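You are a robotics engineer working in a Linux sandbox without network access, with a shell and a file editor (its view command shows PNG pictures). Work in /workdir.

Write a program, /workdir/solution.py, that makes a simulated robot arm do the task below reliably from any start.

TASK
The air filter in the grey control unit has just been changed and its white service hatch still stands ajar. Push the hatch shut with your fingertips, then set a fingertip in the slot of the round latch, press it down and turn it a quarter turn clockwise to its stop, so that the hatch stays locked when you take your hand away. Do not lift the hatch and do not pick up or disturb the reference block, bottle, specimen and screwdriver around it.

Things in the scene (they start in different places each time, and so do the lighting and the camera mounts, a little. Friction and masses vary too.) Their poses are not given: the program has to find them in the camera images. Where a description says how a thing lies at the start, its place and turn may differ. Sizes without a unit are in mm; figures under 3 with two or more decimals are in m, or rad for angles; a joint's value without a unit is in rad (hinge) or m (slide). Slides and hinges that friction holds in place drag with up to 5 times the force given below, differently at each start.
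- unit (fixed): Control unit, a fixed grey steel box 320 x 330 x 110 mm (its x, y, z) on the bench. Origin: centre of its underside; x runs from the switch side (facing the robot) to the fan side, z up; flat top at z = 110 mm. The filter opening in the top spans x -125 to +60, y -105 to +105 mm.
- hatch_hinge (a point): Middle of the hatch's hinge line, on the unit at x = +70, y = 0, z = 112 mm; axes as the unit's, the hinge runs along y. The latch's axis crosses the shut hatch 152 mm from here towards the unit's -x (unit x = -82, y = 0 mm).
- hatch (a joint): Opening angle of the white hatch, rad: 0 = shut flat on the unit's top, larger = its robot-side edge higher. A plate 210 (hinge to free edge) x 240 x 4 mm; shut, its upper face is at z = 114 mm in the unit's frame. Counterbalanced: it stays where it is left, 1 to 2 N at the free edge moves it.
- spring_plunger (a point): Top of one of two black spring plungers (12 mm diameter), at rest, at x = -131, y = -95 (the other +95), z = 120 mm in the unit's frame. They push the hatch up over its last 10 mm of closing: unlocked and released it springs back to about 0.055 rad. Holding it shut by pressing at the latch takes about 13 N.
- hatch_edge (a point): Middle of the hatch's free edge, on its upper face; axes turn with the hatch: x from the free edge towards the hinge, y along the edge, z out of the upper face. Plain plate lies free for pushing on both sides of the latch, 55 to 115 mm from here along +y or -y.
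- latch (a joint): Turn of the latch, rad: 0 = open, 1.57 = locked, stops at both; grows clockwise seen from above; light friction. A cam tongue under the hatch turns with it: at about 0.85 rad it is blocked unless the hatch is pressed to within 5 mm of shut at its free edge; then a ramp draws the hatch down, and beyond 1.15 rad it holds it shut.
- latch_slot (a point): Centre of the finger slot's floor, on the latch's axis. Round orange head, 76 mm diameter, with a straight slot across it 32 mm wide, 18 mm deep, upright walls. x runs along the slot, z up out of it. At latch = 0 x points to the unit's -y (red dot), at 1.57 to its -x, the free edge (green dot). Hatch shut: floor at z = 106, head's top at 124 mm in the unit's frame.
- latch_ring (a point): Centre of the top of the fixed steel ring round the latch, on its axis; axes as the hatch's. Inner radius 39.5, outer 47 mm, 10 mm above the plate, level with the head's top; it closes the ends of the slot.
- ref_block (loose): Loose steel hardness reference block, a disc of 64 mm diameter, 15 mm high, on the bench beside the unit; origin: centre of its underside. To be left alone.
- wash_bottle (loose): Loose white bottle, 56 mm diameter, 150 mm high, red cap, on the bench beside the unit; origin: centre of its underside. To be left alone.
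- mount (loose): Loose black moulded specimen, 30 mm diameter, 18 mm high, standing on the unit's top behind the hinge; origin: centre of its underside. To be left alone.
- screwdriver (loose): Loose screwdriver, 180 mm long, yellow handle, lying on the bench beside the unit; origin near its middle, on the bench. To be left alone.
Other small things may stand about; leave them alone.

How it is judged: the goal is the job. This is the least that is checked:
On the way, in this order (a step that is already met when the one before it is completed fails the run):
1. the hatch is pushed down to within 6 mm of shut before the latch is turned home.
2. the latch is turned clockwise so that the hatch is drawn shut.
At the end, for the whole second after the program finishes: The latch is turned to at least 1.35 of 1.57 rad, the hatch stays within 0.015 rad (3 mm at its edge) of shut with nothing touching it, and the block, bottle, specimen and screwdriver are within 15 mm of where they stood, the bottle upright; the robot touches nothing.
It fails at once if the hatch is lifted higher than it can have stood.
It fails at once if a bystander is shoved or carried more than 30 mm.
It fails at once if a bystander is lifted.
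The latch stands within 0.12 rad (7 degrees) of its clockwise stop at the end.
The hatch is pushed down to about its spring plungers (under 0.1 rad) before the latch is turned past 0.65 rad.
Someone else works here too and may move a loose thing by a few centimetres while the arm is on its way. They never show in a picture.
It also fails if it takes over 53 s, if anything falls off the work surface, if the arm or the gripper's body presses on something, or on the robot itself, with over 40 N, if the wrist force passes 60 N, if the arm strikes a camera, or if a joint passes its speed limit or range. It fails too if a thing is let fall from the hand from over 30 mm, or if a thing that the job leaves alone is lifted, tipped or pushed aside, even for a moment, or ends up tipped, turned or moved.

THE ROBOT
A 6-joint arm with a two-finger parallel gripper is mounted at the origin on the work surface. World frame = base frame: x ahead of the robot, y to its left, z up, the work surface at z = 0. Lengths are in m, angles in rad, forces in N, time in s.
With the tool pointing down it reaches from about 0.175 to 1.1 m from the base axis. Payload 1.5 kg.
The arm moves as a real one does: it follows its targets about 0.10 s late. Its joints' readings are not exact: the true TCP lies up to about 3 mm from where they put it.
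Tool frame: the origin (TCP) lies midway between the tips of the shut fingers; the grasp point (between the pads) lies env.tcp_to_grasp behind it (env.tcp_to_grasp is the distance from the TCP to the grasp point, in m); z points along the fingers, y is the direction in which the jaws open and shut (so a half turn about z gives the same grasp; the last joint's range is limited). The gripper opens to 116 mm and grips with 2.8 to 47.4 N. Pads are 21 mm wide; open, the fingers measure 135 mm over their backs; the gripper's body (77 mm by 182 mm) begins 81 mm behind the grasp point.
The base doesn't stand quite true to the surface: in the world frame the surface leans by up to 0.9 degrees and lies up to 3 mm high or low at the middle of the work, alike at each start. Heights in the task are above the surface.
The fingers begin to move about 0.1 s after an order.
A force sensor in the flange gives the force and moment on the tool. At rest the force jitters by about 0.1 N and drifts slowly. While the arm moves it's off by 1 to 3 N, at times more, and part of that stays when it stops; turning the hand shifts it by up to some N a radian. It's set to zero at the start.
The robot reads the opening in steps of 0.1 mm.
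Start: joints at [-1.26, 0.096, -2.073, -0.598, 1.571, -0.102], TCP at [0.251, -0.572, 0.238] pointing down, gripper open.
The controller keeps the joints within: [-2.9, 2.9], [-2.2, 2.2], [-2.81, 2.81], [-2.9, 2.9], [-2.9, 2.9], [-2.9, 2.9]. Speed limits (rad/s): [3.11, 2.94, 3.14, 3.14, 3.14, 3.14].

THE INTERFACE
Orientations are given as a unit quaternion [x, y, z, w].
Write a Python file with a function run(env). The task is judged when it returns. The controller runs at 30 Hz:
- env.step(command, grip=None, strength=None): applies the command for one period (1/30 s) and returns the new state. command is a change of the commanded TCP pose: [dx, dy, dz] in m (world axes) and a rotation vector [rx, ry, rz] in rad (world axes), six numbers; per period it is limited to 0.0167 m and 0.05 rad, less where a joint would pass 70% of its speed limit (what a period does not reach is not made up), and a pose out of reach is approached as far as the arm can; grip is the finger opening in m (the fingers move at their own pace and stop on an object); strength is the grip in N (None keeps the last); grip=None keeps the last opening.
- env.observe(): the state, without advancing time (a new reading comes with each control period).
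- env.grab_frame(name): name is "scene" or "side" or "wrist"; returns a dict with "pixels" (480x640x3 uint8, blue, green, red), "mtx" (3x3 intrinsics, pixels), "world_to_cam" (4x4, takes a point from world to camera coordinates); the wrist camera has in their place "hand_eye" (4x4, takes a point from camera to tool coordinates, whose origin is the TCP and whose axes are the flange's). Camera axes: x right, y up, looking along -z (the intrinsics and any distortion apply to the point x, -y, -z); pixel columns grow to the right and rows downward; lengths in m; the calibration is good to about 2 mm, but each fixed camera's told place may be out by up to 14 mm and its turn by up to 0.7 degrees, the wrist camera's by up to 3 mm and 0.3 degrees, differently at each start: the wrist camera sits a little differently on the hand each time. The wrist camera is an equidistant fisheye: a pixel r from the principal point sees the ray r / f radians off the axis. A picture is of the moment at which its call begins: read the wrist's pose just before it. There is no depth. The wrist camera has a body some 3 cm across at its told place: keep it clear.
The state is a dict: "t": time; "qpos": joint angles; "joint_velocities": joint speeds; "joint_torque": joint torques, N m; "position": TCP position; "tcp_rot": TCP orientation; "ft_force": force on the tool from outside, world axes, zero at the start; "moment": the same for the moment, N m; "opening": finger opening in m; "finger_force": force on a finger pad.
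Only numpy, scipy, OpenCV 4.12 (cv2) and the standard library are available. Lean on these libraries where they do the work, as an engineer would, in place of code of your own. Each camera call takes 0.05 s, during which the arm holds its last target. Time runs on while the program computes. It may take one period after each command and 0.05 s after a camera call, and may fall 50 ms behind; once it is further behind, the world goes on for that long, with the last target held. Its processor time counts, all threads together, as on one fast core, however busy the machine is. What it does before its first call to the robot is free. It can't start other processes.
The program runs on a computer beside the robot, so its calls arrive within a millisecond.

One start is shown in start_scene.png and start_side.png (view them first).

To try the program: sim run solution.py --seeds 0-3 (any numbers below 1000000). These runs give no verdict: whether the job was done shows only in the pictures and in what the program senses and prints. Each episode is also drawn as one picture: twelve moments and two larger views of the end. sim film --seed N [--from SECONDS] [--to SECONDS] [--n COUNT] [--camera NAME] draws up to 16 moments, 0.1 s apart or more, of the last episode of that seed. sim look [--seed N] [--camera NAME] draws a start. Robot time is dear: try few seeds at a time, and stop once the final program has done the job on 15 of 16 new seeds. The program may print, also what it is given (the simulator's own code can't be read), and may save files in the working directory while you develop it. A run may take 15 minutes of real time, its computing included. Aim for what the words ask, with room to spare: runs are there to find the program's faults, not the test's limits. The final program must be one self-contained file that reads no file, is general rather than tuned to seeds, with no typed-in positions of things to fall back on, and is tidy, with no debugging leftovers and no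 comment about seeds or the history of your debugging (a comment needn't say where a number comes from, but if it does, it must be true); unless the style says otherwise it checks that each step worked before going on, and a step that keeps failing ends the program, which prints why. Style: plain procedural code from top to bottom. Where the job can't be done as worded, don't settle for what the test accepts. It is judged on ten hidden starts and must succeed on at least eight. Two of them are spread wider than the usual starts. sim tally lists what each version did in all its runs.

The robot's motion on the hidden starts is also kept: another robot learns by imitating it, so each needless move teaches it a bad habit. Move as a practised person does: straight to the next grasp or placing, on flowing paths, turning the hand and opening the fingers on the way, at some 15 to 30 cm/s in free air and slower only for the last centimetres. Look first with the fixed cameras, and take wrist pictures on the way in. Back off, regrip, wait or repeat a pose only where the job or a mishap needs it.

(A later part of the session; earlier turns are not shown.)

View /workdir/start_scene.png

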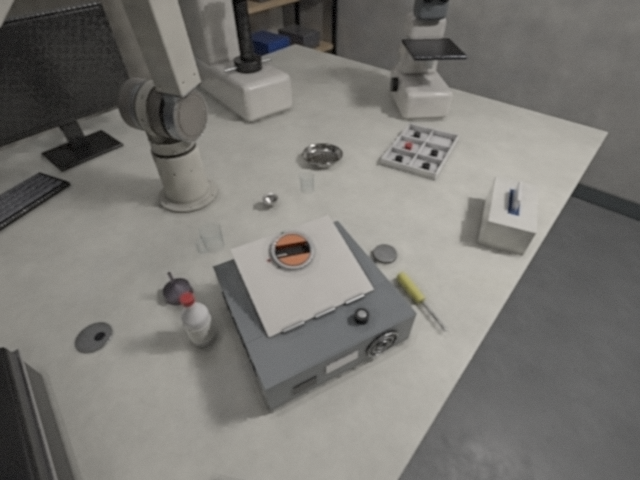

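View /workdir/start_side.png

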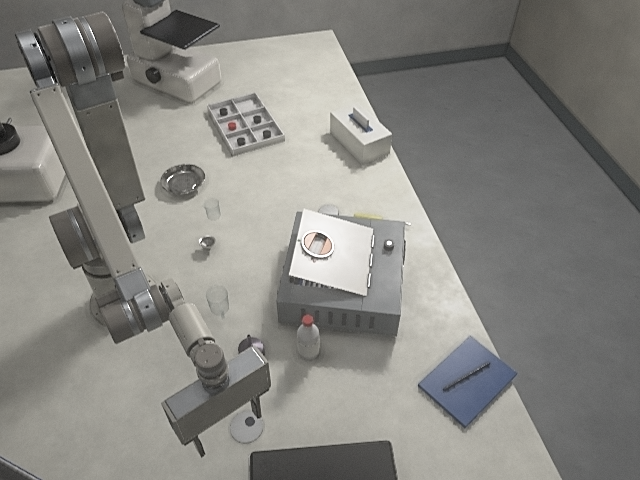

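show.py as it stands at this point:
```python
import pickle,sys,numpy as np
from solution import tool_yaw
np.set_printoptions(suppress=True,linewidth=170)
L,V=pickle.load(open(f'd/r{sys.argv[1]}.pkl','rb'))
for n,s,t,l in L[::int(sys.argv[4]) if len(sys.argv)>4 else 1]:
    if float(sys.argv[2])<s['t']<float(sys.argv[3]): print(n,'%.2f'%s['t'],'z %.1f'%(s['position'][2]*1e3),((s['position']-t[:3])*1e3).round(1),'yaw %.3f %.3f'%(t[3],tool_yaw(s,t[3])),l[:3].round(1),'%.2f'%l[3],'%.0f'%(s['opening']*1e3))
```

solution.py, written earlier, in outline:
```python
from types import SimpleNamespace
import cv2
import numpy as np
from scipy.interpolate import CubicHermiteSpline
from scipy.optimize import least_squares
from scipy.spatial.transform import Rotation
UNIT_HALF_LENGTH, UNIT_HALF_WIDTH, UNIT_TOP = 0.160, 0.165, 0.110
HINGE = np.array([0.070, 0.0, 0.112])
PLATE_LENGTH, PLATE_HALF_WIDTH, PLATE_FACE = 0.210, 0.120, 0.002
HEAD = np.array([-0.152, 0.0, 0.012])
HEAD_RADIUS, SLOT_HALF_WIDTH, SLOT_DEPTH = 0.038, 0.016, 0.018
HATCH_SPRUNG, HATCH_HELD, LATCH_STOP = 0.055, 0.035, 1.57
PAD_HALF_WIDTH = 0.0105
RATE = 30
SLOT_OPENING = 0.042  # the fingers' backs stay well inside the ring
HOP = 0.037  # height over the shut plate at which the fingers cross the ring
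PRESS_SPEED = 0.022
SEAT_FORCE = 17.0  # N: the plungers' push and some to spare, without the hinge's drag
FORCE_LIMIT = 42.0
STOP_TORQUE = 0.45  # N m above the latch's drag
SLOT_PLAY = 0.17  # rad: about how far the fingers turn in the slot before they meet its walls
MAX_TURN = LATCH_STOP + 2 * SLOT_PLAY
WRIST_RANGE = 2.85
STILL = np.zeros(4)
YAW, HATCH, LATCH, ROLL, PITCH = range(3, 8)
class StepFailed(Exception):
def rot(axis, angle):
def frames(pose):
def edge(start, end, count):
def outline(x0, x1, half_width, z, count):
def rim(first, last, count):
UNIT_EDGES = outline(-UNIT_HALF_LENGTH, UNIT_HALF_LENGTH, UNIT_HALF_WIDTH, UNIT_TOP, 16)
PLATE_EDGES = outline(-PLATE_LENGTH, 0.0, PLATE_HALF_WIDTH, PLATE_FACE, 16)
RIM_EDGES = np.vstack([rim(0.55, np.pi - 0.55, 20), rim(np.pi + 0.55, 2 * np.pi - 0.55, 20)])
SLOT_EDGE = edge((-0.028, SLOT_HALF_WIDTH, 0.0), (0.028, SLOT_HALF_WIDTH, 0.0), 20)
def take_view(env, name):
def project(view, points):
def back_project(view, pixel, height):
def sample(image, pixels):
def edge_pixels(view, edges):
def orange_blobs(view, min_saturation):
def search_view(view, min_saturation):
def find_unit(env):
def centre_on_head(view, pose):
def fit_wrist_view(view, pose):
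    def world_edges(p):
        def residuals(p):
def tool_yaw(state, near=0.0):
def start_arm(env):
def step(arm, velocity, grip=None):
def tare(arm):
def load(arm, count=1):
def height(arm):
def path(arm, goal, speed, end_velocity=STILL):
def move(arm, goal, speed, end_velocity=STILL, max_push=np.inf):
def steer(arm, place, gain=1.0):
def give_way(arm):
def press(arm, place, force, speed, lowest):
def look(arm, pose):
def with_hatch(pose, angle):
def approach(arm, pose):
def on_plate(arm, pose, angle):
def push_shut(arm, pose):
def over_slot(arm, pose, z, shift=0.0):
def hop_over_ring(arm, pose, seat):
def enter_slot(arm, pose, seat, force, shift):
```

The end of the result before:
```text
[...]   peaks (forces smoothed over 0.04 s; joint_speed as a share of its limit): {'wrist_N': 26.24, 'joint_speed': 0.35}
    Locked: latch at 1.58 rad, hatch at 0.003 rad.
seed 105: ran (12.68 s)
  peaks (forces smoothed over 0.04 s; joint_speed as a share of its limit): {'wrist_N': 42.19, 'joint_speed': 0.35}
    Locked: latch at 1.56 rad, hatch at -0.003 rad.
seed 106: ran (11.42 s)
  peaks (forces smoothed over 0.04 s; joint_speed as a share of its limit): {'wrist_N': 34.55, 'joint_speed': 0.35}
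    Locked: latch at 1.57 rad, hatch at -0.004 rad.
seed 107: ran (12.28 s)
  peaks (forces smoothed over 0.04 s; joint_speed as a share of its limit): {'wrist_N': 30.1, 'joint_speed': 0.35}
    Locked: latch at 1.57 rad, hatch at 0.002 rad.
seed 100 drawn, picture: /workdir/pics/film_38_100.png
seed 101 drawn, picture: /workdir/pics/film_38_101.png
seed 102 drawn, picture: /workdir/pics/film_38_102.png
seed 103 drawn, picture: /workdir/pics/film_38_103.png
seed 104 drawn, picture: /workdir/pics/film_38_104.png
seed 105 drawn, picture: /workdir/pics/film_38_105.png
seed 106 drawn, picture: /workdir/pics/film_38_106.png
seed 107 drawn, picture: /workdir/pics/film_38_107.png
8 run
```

```bash
cd /workdir; python3 mkdbg.py "tag=int(abs(env.grab_frame('scene')['world_to_cam'][0,3])*1e6)=>x" 2>/dev/null; python3 mkdbg.py; sim run dbg.py --seeds 103,105 | tee o.txt| grep -v drawn; for t in $(awk '/tag/{print $2}' o.txt); do python3 show.py $t 6.6 11.2 3; echo; done
```

View /workdir/pics/film_38_105.png

```text
seed 103: ran (11.97 s)
  peaks (forces smoothed over 0.04 s; joint_speed as a share of its limit): {'wrist_N': 38.76, 'joint_speed': 0.35}
  printed:
    fit [ 0.639 -0.112  0.003  0.037  0.227  0.297  0.003 -0.011] [ 561.8 -115.2  160.2] 0.98 0.77
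    fit [ 0.639 -0.111  0.002  0.036  0.051  0.298  0.005 -0.008] [ 556.3 -114.8  133.4] 1.0 0.71
    fit [ 0.639 -0.108  0.002  0.036  0.008  1.575 -0.    -0.012] [ 555.4 -111.2  126.3] 0.95 0.76
    Locked: latch at 1.57 rad, hatch at 0.008 rad.
      push_shut.move         t 2.5-3.8 side 3 fz 3 (med 0.2) mz 0.04 (med -0.01) q6 -0.35 z 129.2
      push_shut.press        t 3.8-4.6 side 14 fz 17 (med 8.7) mz 0.86 (med 0.44) q6 -0.36 z 115.5
      hop_over_ring.move     t 4.6-4.9 side 15 fz 19 (med 18.6) mz 0.96 (med 0.93) q6 -0.36 z 117.9
      hop_over_ring          t 4.9-5.3 side 6 fz 4 (med -0.1) mz 0.02 (med -0.02) q6 -0.09 z 146.6
      enter_slot             t 5.4-6.2 side 1 fz 1 (med -0.0) mz 0.02 (med -0.00) q6 -0.05 z 118.4
      enter_slot.press       t 6.2-7.1 side 10 fz 18 (med 9.7) mz 0.22 (med 0.05) q6 -0.05 z 107.3
      turn_latch             t 7.1-9.2 side 20 fz 34 (med 19.0) mz 0.97 (med 0.23) q6 1.43 z 108.0
      leave_slot             t 9.3-10.0 side 14 fz 3 (med -0.1) mz 1.40 (med 0.05) q6 1.26 z 125.0
      leave_slot.move        t 10.1-10.6 side 3 fz 1 (med -0.5) mz 0.04 (med 0.02) q6 1.26 z 203.4
      entry stray 1.4 leave min fz -11.139077229926277
    tag 414770
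seed 105: ran (12.73 s)
  peaks (forces smoothed over 0.04 s; joint_speed as a share of its limit): {'wrist_N': 41.75, 'joint_speed': 0.35}
  printed:
    fit [ 0.603  0.046  0.005  0.09   0.377  0.274  0.002 -0.01 ] [534.4  39.9 183.6] 0.95 0.77
    fit [ 0.602  0.046  0.004  0.088  0.049  0.28   0.006 -0.009] [520.3  38.1 134.8] 1.0 0.68
    fit [ 0.599  0.047  0.004  0.089  0.004  1.575 -0.007 -0.008] [516.5  41.  127.6] 0.97 0.62
    Locked: latch at 1.58 rad, hatch at 0.004 rad.
      push_shut.move         t 3.0-4.7 side 4 fz 6 (med 0.6) mz 0.05 (med -0.06) q6 -0.14 z 130.6
      push_shut.press        t 4.7-5.5 side 14 fz 19 (med 7.7) mz 0.87 (med 0.38) q6 -0.14 z 116.1
      hop_over_ring.move     t 5.6-5.8 side 16 fz 21 (med 20.5) mz 0.97 (med 0.93) q6 -0.14 z 118.7
      hop_over_ring          t 5.9-6.3 side 6 fz 5 (med 0.0) mz 0.04 (med -0.01) q6 0.10 z 147.4
      enter_slot             t 6.3-7.2 side 2 fz 2 (med 0.2) mz 0.05 (med 0.01) q6 0.14 z 118.8
      enter_slot.press       t 7.2-8.0 side 11 fz 19 (med 8.8) mz 0.17 (med -0.02) q6 0.14 z 107.8
      turn_latch             t 8.0-10.0 side 23 fz 36 (med 20.8) mz 0.77 (med 0.29) q6 1.60 z 108.9
      leave_slot             t 10.1-10.8 side 25 fz 2 (med -0.8) mz 0.83 (med 0.29) q6 1.44 z 126.2
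      leave_slot.move        t 10.8-11.4 side 4 fz 2 (med -0.5) mz 0.17 (med 0.15) q6 1.43 z 203.7
      entry stray 1.4 leave min fz -3.8391524055861943
    tag 410714
2 run
enter_slot.press 6.68 z 110.1 [ 1.8 -1.2  4. ] yaw -0.261 -0.263 [-7.6 -1.2 10. ] 0.09 42
enter_slot.press 6.78 z 108.7 [ 1.9 -1.2  3.7] yaw -0.261 -0.263 [-9.  -0.5 12.6] 0.20 42
enter_slot.press 6.88 z 107.8 [ 2.  -1.3  3.4] yaw -0.261 -0.263 [-9.8  0.7 14. ] 0.20 42
enter_slot.press 6.98 z 107.4 [ 2.2 -1.3  3.5] yaw -0.261 -0.263 [-10.4   0.5  16.1] 0.22 42
enter_slot.press 7.08 z 107.3 [ 2.5 -1.4  3.9] yaw -0.261 -0.263 [-10.4   1.5  17.7] 0.22 42
turn_latch 7.18 z 107.2 [ 3.  -1.5  3.8] yaw -0.285 -0.264 [-10.9   1.2  19.5] 0.23 42
turn_latch 7.28 z 107.2 [ 3.2 -1.5  3.7] yaw -0.345 -0.293 [-11.    0.4  19.7] 0.22 42
turn_latch 7.38 z 107.1 [ 3.4 -1.5  3.5] yaw -0.441 -0.355 [-11.7  -0.4  20.2] 0.20 42
turn_latch 7.48 z 107.0 [ 3.4 -1.5  3.2] yaw -0.551 -0.450 [-15.   -1.3  23.3] 0.21 42
turn_latch 7.58 z 106.8 [ 3.5 -1.6  2.7] yaw -0.661 -0.557 [-17.1  -2.6  26.3] 0.22 42
turn_latch 7.68 z 106.6 [ 3.6 -1.5  2.1] yaw -0.771 -0.666 [-19.2  -3.   30.7] 0.24 42
turn_latch 7.78 z 106.4 [ 3.7 -1.5  1.4] yaw -0.881 -0.776 [-20.1  -2.1  33.1] 0.24 42
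turn_latch 7.88 z 106.7 [ 3.7 -1.2  1.1] yaw -0.991 -0.886 [-17.    0.5  28.5] 0.21 42
turn_latch 7.98 z 107.0 [ 3.6 -1.   1. ] yaw -1.101 -0.995 [-13.1   0.5  22.3] 0.22 42
turn_latch 8.08 z 107.1 [ 3.6 -0.8  0.9] yaw -1.211 -1.105 [-12.2   1.7  19.8] 0.22 42
turn_latch 8.18 z 107.1 [ 3.5 -0.5  0.9] yaw -1.320 -1.215 [-11.8   1.6  19.6] 0.23 42
turn_latch 8.28 z 107.1 [ 3.5 -0.3  0.8] yaw -1.411 -1.320 [-10.9   2.7  18.9] 0.24 42
turn_latch 8.38 z 107.2 [ 3.6 -0.   0.4] yaw -1.480 -1.408 [-9.9  3.1 17. ] 0.24 42
turn_latch 8.48 z 107.4 [3.6 0.2 0.2] yaw -1.534 -1.477 [-7.1  3.4 14.4] 0.25 42
turn_latch 8.58 z 107.8 [3.7 0.1 0.3] yaw -1.575 -1.530 [-3.8  1.9 11.7] 0.33 42
turn_latch 8.68 z 107.9 [3.7 0.3 0.4] yaw -1.607 -1.572 [-0.8  4.2  5.6] 0.17 42
turn_latch 8.78 z 107.9 [3.7 0.4 0.3] yaw -1.637 -1.605 [-0.2  4.3  6.4] 0.21 42
turn_latch 8.88 z 107.9 [3.7 0.3 0.3] yaw -1.667 -1.635 [-0.5  3.3  6.3] 0.21 42
turn_latch 8.98 z 107.9 [3.7 0.3 0.3] yaw -1.697 -1.665 [-0.6  3.   7.1] 0.23 42
turn_latch 9.08 z 107.9 [3.8 0.5 0.3] yaw -1.727 -1.695 [0.6 5.9 7.9] 0.39 42
turn_latch 9.18 z 108.0 [4.1 1.1 0.3] yaw -1.757 -1.724 [5.3 8.7 4.1] 0.48 42
leave_slot 9.28 z 108.0 [ 3.   1.  -0.3] yaw -1.742 -1.750 [5.7 5.1 3.4] 1.37 42
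leave_slot 9.38 z 108.0 [ 1.1  0.5 -2.3] yaw -1.742 -1.746 [ 7.1 -0.2  3.4] 0.79 42
leave_slot 9.48 z 108.3 [ 0.2  0.4 -4. ] yaw -1.742 -1.742 [12.4 -4.  -7.9] 0.57 42
leave_slot 9.58 z 108.8 [-1.1  0.4 -5.5] yaw -1.682 -1.735 [ 6.1 -4.2 -5. ] 0.17 42
leave_slot 9.68 z 109.4 [-3.7  1.  -7.4] yaw -1.602 -1.673 [-0.1 -1.8  0.4] 0.02 42
leave_slot 9.78 z 111.2 [-4.8  1.2 -9.6] yaw -1.579 -1.611 [-1.  -1.8  0.3] 0.04 42
leave_slot 9.88 z 115.2 [ -4.    1.  -10.6] yaw -1.574 -1.584 [-0.1 -2.2 -0.8] 0.05 42
leave_slot 9.98 z 122.3 [-1.8  0.2 -8.5] yaw -1.573 -1.576 [ 0.5 -1.9  0.4] 0.05 42
leave_slot.move 10.08 z 130.1 [ 0.3 -0.5 -7.5] yaw -1.572 -1.574 [ 0.3 -1.4  0. ] 0.02 42
leave_slot.move 10.18 z 137.9 [ -0.3  -0.4 -12.7] yaw -1.572 -1.573 [-0.2 -1.7 -0.4] 0.02 42
leave_slot.move 10.28 z 150.6 [ -1.1  -0.1 -16.5] yaw -1.572 -1.573 [-0.  -2.2 -0.3] -0.01 42
leave_slot.move 10.38 z 167.7 [ -0.8  -0.1 -16.1] yaw -1.572 -1.573 [ 0.1 -1.1 -1. ] -0.01 42
leave_slot.move 10.48 z 185.3 [ -0.3  -0.3 -12.2] yaw -1.572 -1.573 [-0.  -1.8 -0.9] 0.02 42
leave_slot.move 10.58 z 199.8 [ 0.4 -0.5 -5.2] yaw -1.572 -1.573 [-0.4 -1.9  0.1] 0.04 42

enter_slot 6.68 z 149.2 [ 3.2 -0.9  8.2] yaw -0.187 -0.186 [ 0.5 -0.6  1.2] 0.01 44
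enter_slot 6.78 z 145.5 [ 6.2 -1.2 10.2] yaw -0.189 -0.188 [1.2 1.  1.2] 0.04 42
enter_slot 6.88 z 138.0 [ 3.2 -1.   8.5] yaw -0.190 -0.189 [0.9 0.7 0.1] 0.04 42
enter_slot 6.98 z 130.4 [-1.2 -0.8  6.3] yaw -0.191 -0.191 [0.1 0.4 0.2] 0.02 42
enter_slot 7.08 z 124.1 [-1.7 -0.8  4.4] yaw -0.192 -0.192 [-0.2  0.1  0.7] 0.00 42
enter_slot 7.18 z 118.8 [-1.1 -0.9  2.2] yaw -0.192 -0.193 [-0.2 -0.   0.3] 0.01 42
enter_slot.press 7.28 z 116.5 [ 0.3 -0.6  2.1] yaw -0.192 -0.193 [-1.4  0.1  0.7] -0.04 42
enter_slot.press 7.38 z 115.7 [ 1.3 -0.6  3.5] yaw -0.192 -0.193 [-3.   0.1  3.9] -0.09 42
enter_slot.press 7.48 z 114.1 [ 1.4 -0.6  4.1] yaw -0.192 -0.193 [-2.6  0.1  6.3] -0.08 42
enter_slot.press 7.58 z 112.1 [ 1.5 -0.5  4.1] yaw -0.192 -0.193 [-3.6  1.   8.5] -0.06 42
enter_slot.press 7.68 z 110.2 [ 1.6 -0.5  3.7] yaw -0.192 -0.193 [-4.6  1.  10.8] 0.12 42
enter_slot.press 7.78 z 108.9 [ 1.8 -0.5  3.5] yaw -0.192 -0.193 [-7.3 -0.  13.4] 0.15 42
enter_slot.press 7.88 z 108.0 [ 1.9 -0.5  3.2] yaw -0.192 -0.193 [-8.5 -0.7 15.3] 0.16 42
enter_slot.press 7.98 z 107.8 [ 2.3 -0.6  3.5] yaw -0.192 -0.193 [-11.   -1.8  19.3] 0.17 42
turn_latch 8.08 z 107.6 [ 2.6 -0.6  3.2] yaw -0.216 -0.196 [-14.5  -1.6  22. ] 0.18 42
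turn_latch 8.18 z 107.6 [ 2.9 -0.7  3. ] yaw -0.276 -0.224 [-11.9  -3.6  22.2] 0.20 42
turn_latch 8.28 z 107.4 [ 2.9 -0.8  2.7] yaw -0.372 -0.287 [-13.2  -4.   24.7] 0.23 42
turn_latch 8.38 z 107.2 [ 3.  -0.9  2.2] yaw -0.482 -0.381 [-16.   -5.1  28.2] 0.23 42
turn_latch 8.48 z 107.0 [ 3.  -0.9  1.5] yaw -0.592 -0.488 [-18.4  -5.8  32.3] 0.26 42
turn_latch 8.58 z 106.9 [ 3.  -0.9  0.7] yaw -0.702 -0.598 [-21.   -5.6  34.2] 0.31 42
turn_latch 8.68 z 107.2 [ 2.9 -0.8  0.4] yaw -0.812 -0.708 [-18.2  -4.7  28.3] 0.26 42
turn_latch 8.78 z 107.5 [ 2.7 -0.6  0.4] yaw -0.922 -0.818 [-15.   -3.7  23.7] 0.23 42
turn_latch 8.88 z 107.6 [ 2.5 -0.5  0.3] yaw -1.032 -0.927 [-14.6  -0.4  22.2] 0.24 42
turn_latch 8.98 z 107.6 [ 2.3 -0.4  0.2] yaw -1.142 -1.037 [-12.7   0.8  21.2] 0.29 42
turn_latch 9.08 z 107.7 [ 2.2 -0.2  0.1] yaw -1.252 -1.147 [-12.5   0.8  20.9] 0.32 42
turn_latch 9.18 z 107.7 [ 2.  0. -0.] yaw -1.346 -1.254 [-13.4   2.8  19.8] 0.31 42
turn_latch 9.28 z 107.8 [ 2.   0.2 -0.5] yaw -1.419 -1.346 [-11.5   4.2  19.1] 0.31 42
turn_latch 9.38 z 108.0 [ 1.8  0.4 -0.6] yaw -1.475 -1.418 [-5.9  5.4 13.1] 0.29 42
turn_latch 9.48 z 108.3 [ 1.7  0.4 -0.6] yaw -1.518 -1.473 [-5.7  6.3 12.2] 0.35 42
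turn_latch 9.58 z 108.6 [ 1.9  0.5 -0.4] yaw -1.551 -1.516 [3.6 5.5 4.7] 0.30 42
turn_latch 9.68 z 108.6 [ 1.9  0.4 -0.4] yaw -1.581 -1.550 [3.7 5.8 5.1] 0.28 42
turn_latch 9.78 z 108.6 [ 1.9  0.3 -0.3] yaw -1.611 -1.581 [3.5 4.1 4.6] 0.32 42
turn_latch 9.88 z 108.7 [ 2.   0.8 -0.2] yaw -1.641 -1.610 [ 8.5 10.   3.4] 0.57 42
turn_latch 9.98 z 108.8 [1.9 1.3 0. ] yaw -1.671 -1.640 [14.3 14.6  1.4] 0.68 42
leave_slot 10.08 z 108.9 [ 1.   1.1 -1.2] yaw -1.650 -1.661 [18.2 16.8  0.9] 0.83 42
leave_slot 10.18 z 109.0 [ 0.4  0.6 -3.1] yaw -1.650 -1.655 [15.2 13.5 -1.3] 0.69 42
leave_slot 10.28 z 109.3 [-1.3  0.4 -4.8] yaw -1.650 -1.654 [12.9 11.  -1.3] 0.57 42
leave_slot 10.38 z 109.9 [-3.7 -0.4 -6.2] yaw -1.560 -1.631 [ 7.8  7.3 -3.8] 0.37 42
leave_slot 10.48 z 110.7 [-5.6 -2.5 -8.4] yaw -1.498 -1.560 [2.5 0.1 0.4] 0.16 42
leave_slot 10.58 z 113.3 [ -5.2  -3.2 -10.2] yaw -1.484 -1.512 [3.4 1.  0.2] 0.14 42
leave_slot 10.68 z 118.4 [ -3.9  -2.9 -10.2] yaw -1.481 -1.493 [ 2.6  1.2 -0.7] 0.14 42
leave_slot 10.78 z 126.2 [-1.2 -1.7 -7.4] yaw -1.480 -1.486 [ 3.3  1.  -0.9] 0.14 42
leave_slot.move 10.88 z 133.6 [ 0.1 -0.8 -8.8] yaw -1.480 -1.483 [ 3.7  0.6 -1.1] 0.15 42
leave_slot.move 10.98 z 142.4 [ -0.9  -0.4 -14.4] yaw -1.480 -1.481 [ 2.3  0.2 -1. ] 0.17 42
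leave_slot.move 11.08 z 156.7 [ -1.3  -0.2 -16.9] yaw -1.480 -1.481 [ 2.4  1.2 -0.4] 0.12 42
leave_slot.move 11.18 z 174.2 [ -0.9  -0.1 -15.3] yaw -1.480 -1.480 [4.2 1.  0.1] 0.17 42
```

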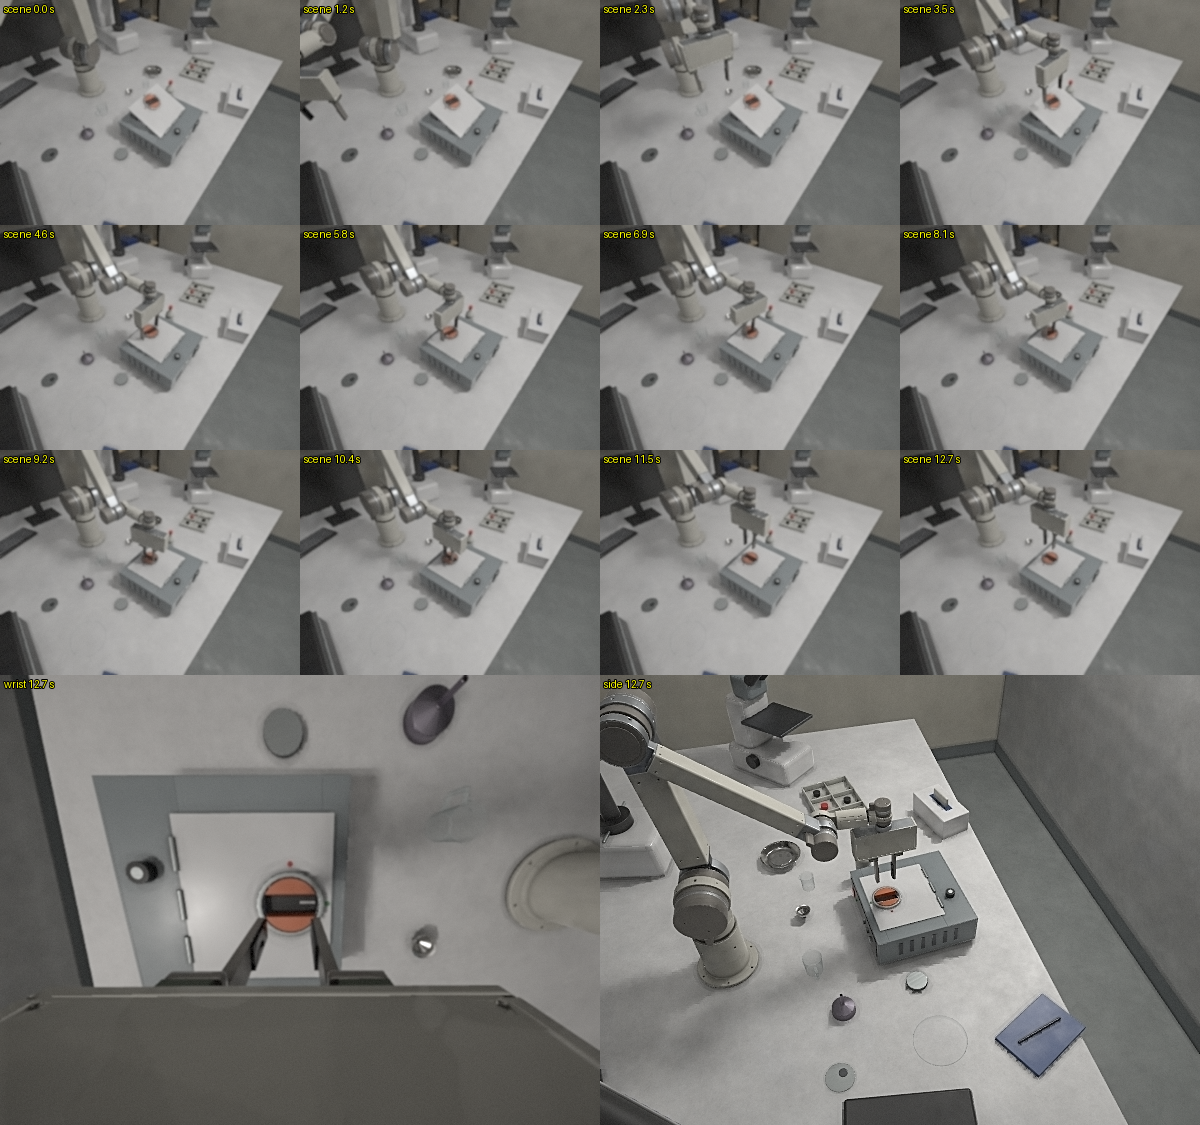

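```bash
cd /workdir; cat > t4.py <<'E'
from solution import *
import pickle,glob
np.set_printoptions(precision=1,suppress=True,linewidth=170)
def tip_shift(view,opening):
    hand=dict(view,world_to_cam=np.linalg.inv(view["hand_eye"]))
    red=cv2.GaussianBlur(view["pixels"][...,2].astype(np.float32),(0,0),1.0)
    off=np.arange(-10,10.1,.5); out=[]
    for side in(-1,1):
        y=side*opening/2
        inner=project(hand,edge((-.005,y,0),(.005,y,0),8)[:,0])
        dx=-side*off[np.gradient(sample(red,inner[:,None]+off[:,None]*[-side,0]).mean(0)).argmax()]
        front=project(hand,edge((.0105,y+side*.003,0),(.0105,y+side*.006,0),4)[:,0])+[dx,0]
        dy=-off[np.gradient(sample(red,front[:,None]+off[:,None]*[0,-1]).mean(0)).argmax()]
        out.append((dx,dy))
    return np.array(out)
crops=[]
for f in sorted(glob.glob('d/r*.pkl')):
    L,V=pickle.load(open(f,'rb'))
    hs=[s for n,s,t,l in L if n=='hop_over_ring'][-1]; es=L[-1][1]
    R1=Rotation.from_quat(hs['tcp_rot']).as_matrix(); R2=Rotation.from_quat(es['tcp_rot']).as_matrix()
    yaw=tool_yaw(es)+1.57; yaw=(yaw+np.pi/2)%np.pi-np.pi/2
    p=np.r_[es['position'][:2]+.082*np.array([np.cos(yaw),np.sin(yaw)]),.003,yaw,0,0,0,0]
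    p2=fit_wrist_view(V[-1],p); p1=fit_wrist_view(V[1],with_hatch(p2,.05))
    h=lambda p:frames(with_hatch(p,0))[2][1][:2]
    e=np.linalg.solve((R1-R2)[:2,:2],h(p1)-h(p2))
    sh=tip_shift(V[1],hs['opening']); 
    v=dict(V[1]); v['mtx']=v['mtx'].copy(); v['mtx'][:2,2]+=sh.mean(0); p3=fit_wrist_view(v,p1)
    c=R1[:2,:2].T@(h(p1)-h(p3))
    print(f,'err',e*1e3,'corr',c*1e3,'left',(e-c)*1e3,sh.ravel(),round(hs['opening']*1e3),tip_shift(V[0],.116).ravel(), 'dz',round((frames(p1)[2][1][2]-[s for n,s,t,l in L if n=='push_shut.press'][-1]['position'][2])*1e3,1))
    crops.append(V[1]['pixels'][200:380,100:500])
crops+=[crops[0]*0]*3
cv2.imwrite('d/w.png',np.vstack([np.hstack(crops[i:i+3]) for i in range(0,len(crops)-3,3)]))
E
python3 t4.py
```

View /workdir/d/w.png

```text
d/r398394.pkl err [-0.9  0.2] corr [-1.7 -0.3] left [0.7 0.4] [-2.  3.  1.  3.] 95 [-2.   1.5  1.   2.5] dz 18.9
d/r410714.pkl err [0.2 3.5] corr [-0.2  3.4] left [0.4 0.1] [ 4.   1.   7.5 -0.5] 95 [4.  0.5 7.  5.5] dz 18.7
Traceback (most recent call last):
  File "/workdir/t4.py", line 23, in <module>
    p2=fit_wrist_view(V[-1],p); p1=fit_wrist_view(V[1],with_hatch(p2,.05))
  File "/workdir/solution.py", line 243, in fit_wrist_view
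    raise StepFailed("the model does not match the wrist picture")
solution.StepFailed: the model does not match the wrist picture
```

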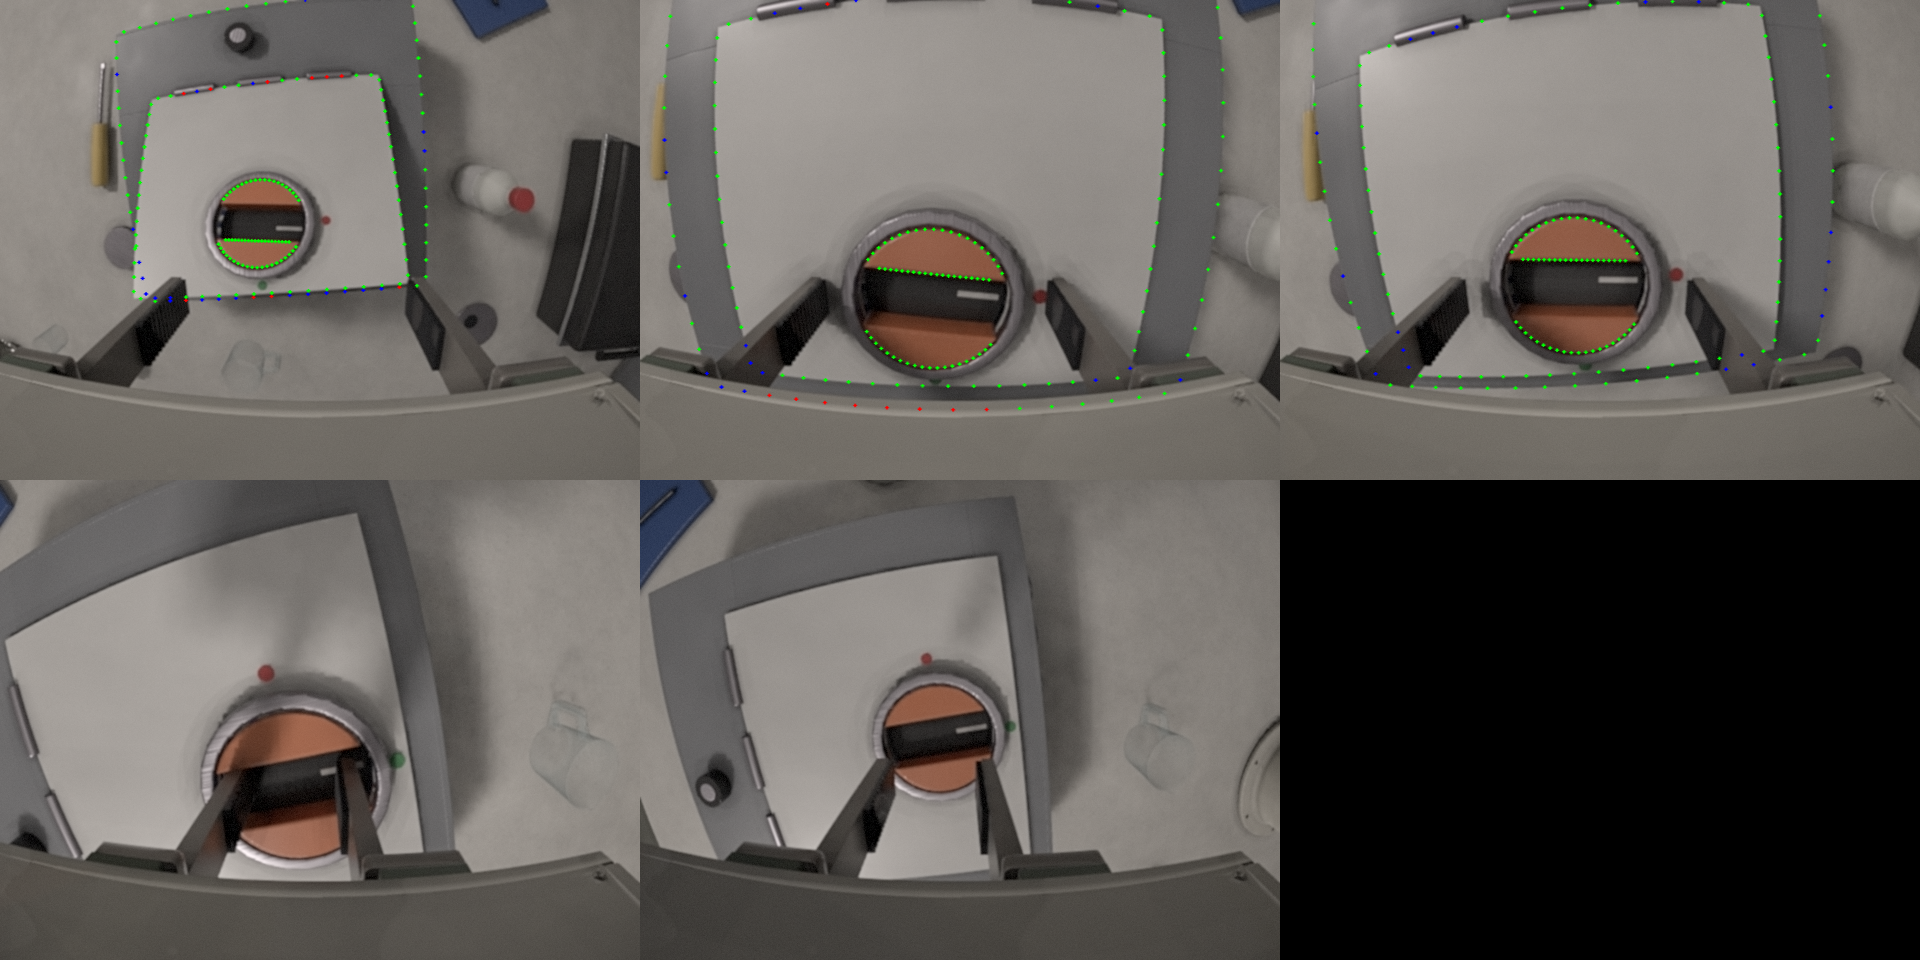

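```bash
cd /workdir; sed -i "s/yaw=tool_yaw(es)+1.57;/yaw=tool_yaw([s for n,s,t,l in L if n=='push_shut.press'][-1]);/" t4.py; python3 t4.py
```

View /workdir/d/w.png

```text
d/r398394.pkl err [-0.9  0.2] corr [-1.7 -0.3] left [0.8 0.4] [-2.  3.  1.  3.] 95 [-2.   1.5  1.   2.5] dz 18.9
d/r410714.pkl err [0.3 3.5] corr [-0.2  3.4] left [0.5 0.1] [ 4.   1.   7.5 -0.5] 95 [4.  0.5 7.  5.5] dz 18.7
d/r412564.pkl err [0.1 1.1] corr [0.5 0.9] left [-0.5  0.2] [ 1.5 -0.5  1.5 -1.5] 114 [ 1.5 -0.5  1.5 -1.5] dz 15.6
d/r414770.pkl err [-1.6  2.3] corr [-1.8  2.2] left [0.2 0.1] [3.  3.  4.5 3.5] 95 [2.5 2.5 5.  3.5] dz 17.9
d/r421038.pkl err [-2.4  1.6] corr [-2.5  1.3] left [0.1 0.2] [1.  4.  3.5 5. ] 95 [1.  3.5 3.  4.5] dz 17.9
d/r424605.pkl err [-2.   1.5] corr [-2.5  1.5] left [0.5 0. ] [1. 5. 4. 4.] 95 [0.5 4.5 4.  3.5] dz 18.7
d/r439658.pkl err [-0.5  0.5] corr [-1.1 -0.3] left [0.6 0.8] [-1.5  2.5  0.5  1.5] 95 [-1.5  5.5  2.   1.5] dz 18.6
d/r439913.pkl err [1.9 1.6] corr [1.9 1.5] left [-0.   0.1] [ 2.  -3.5  3.  -3.5] 95 [ 2.  -3.5  3.5 -3.5] dz 16.5
d/r442700.pkl err [-1.6 -1.2] corr [-2.4 -3.5] left [0.8 2.3] [-4.   4.  -7.5  5. ] 95 [-4.   4.5 -1.5  3.5] dz 18.9
```

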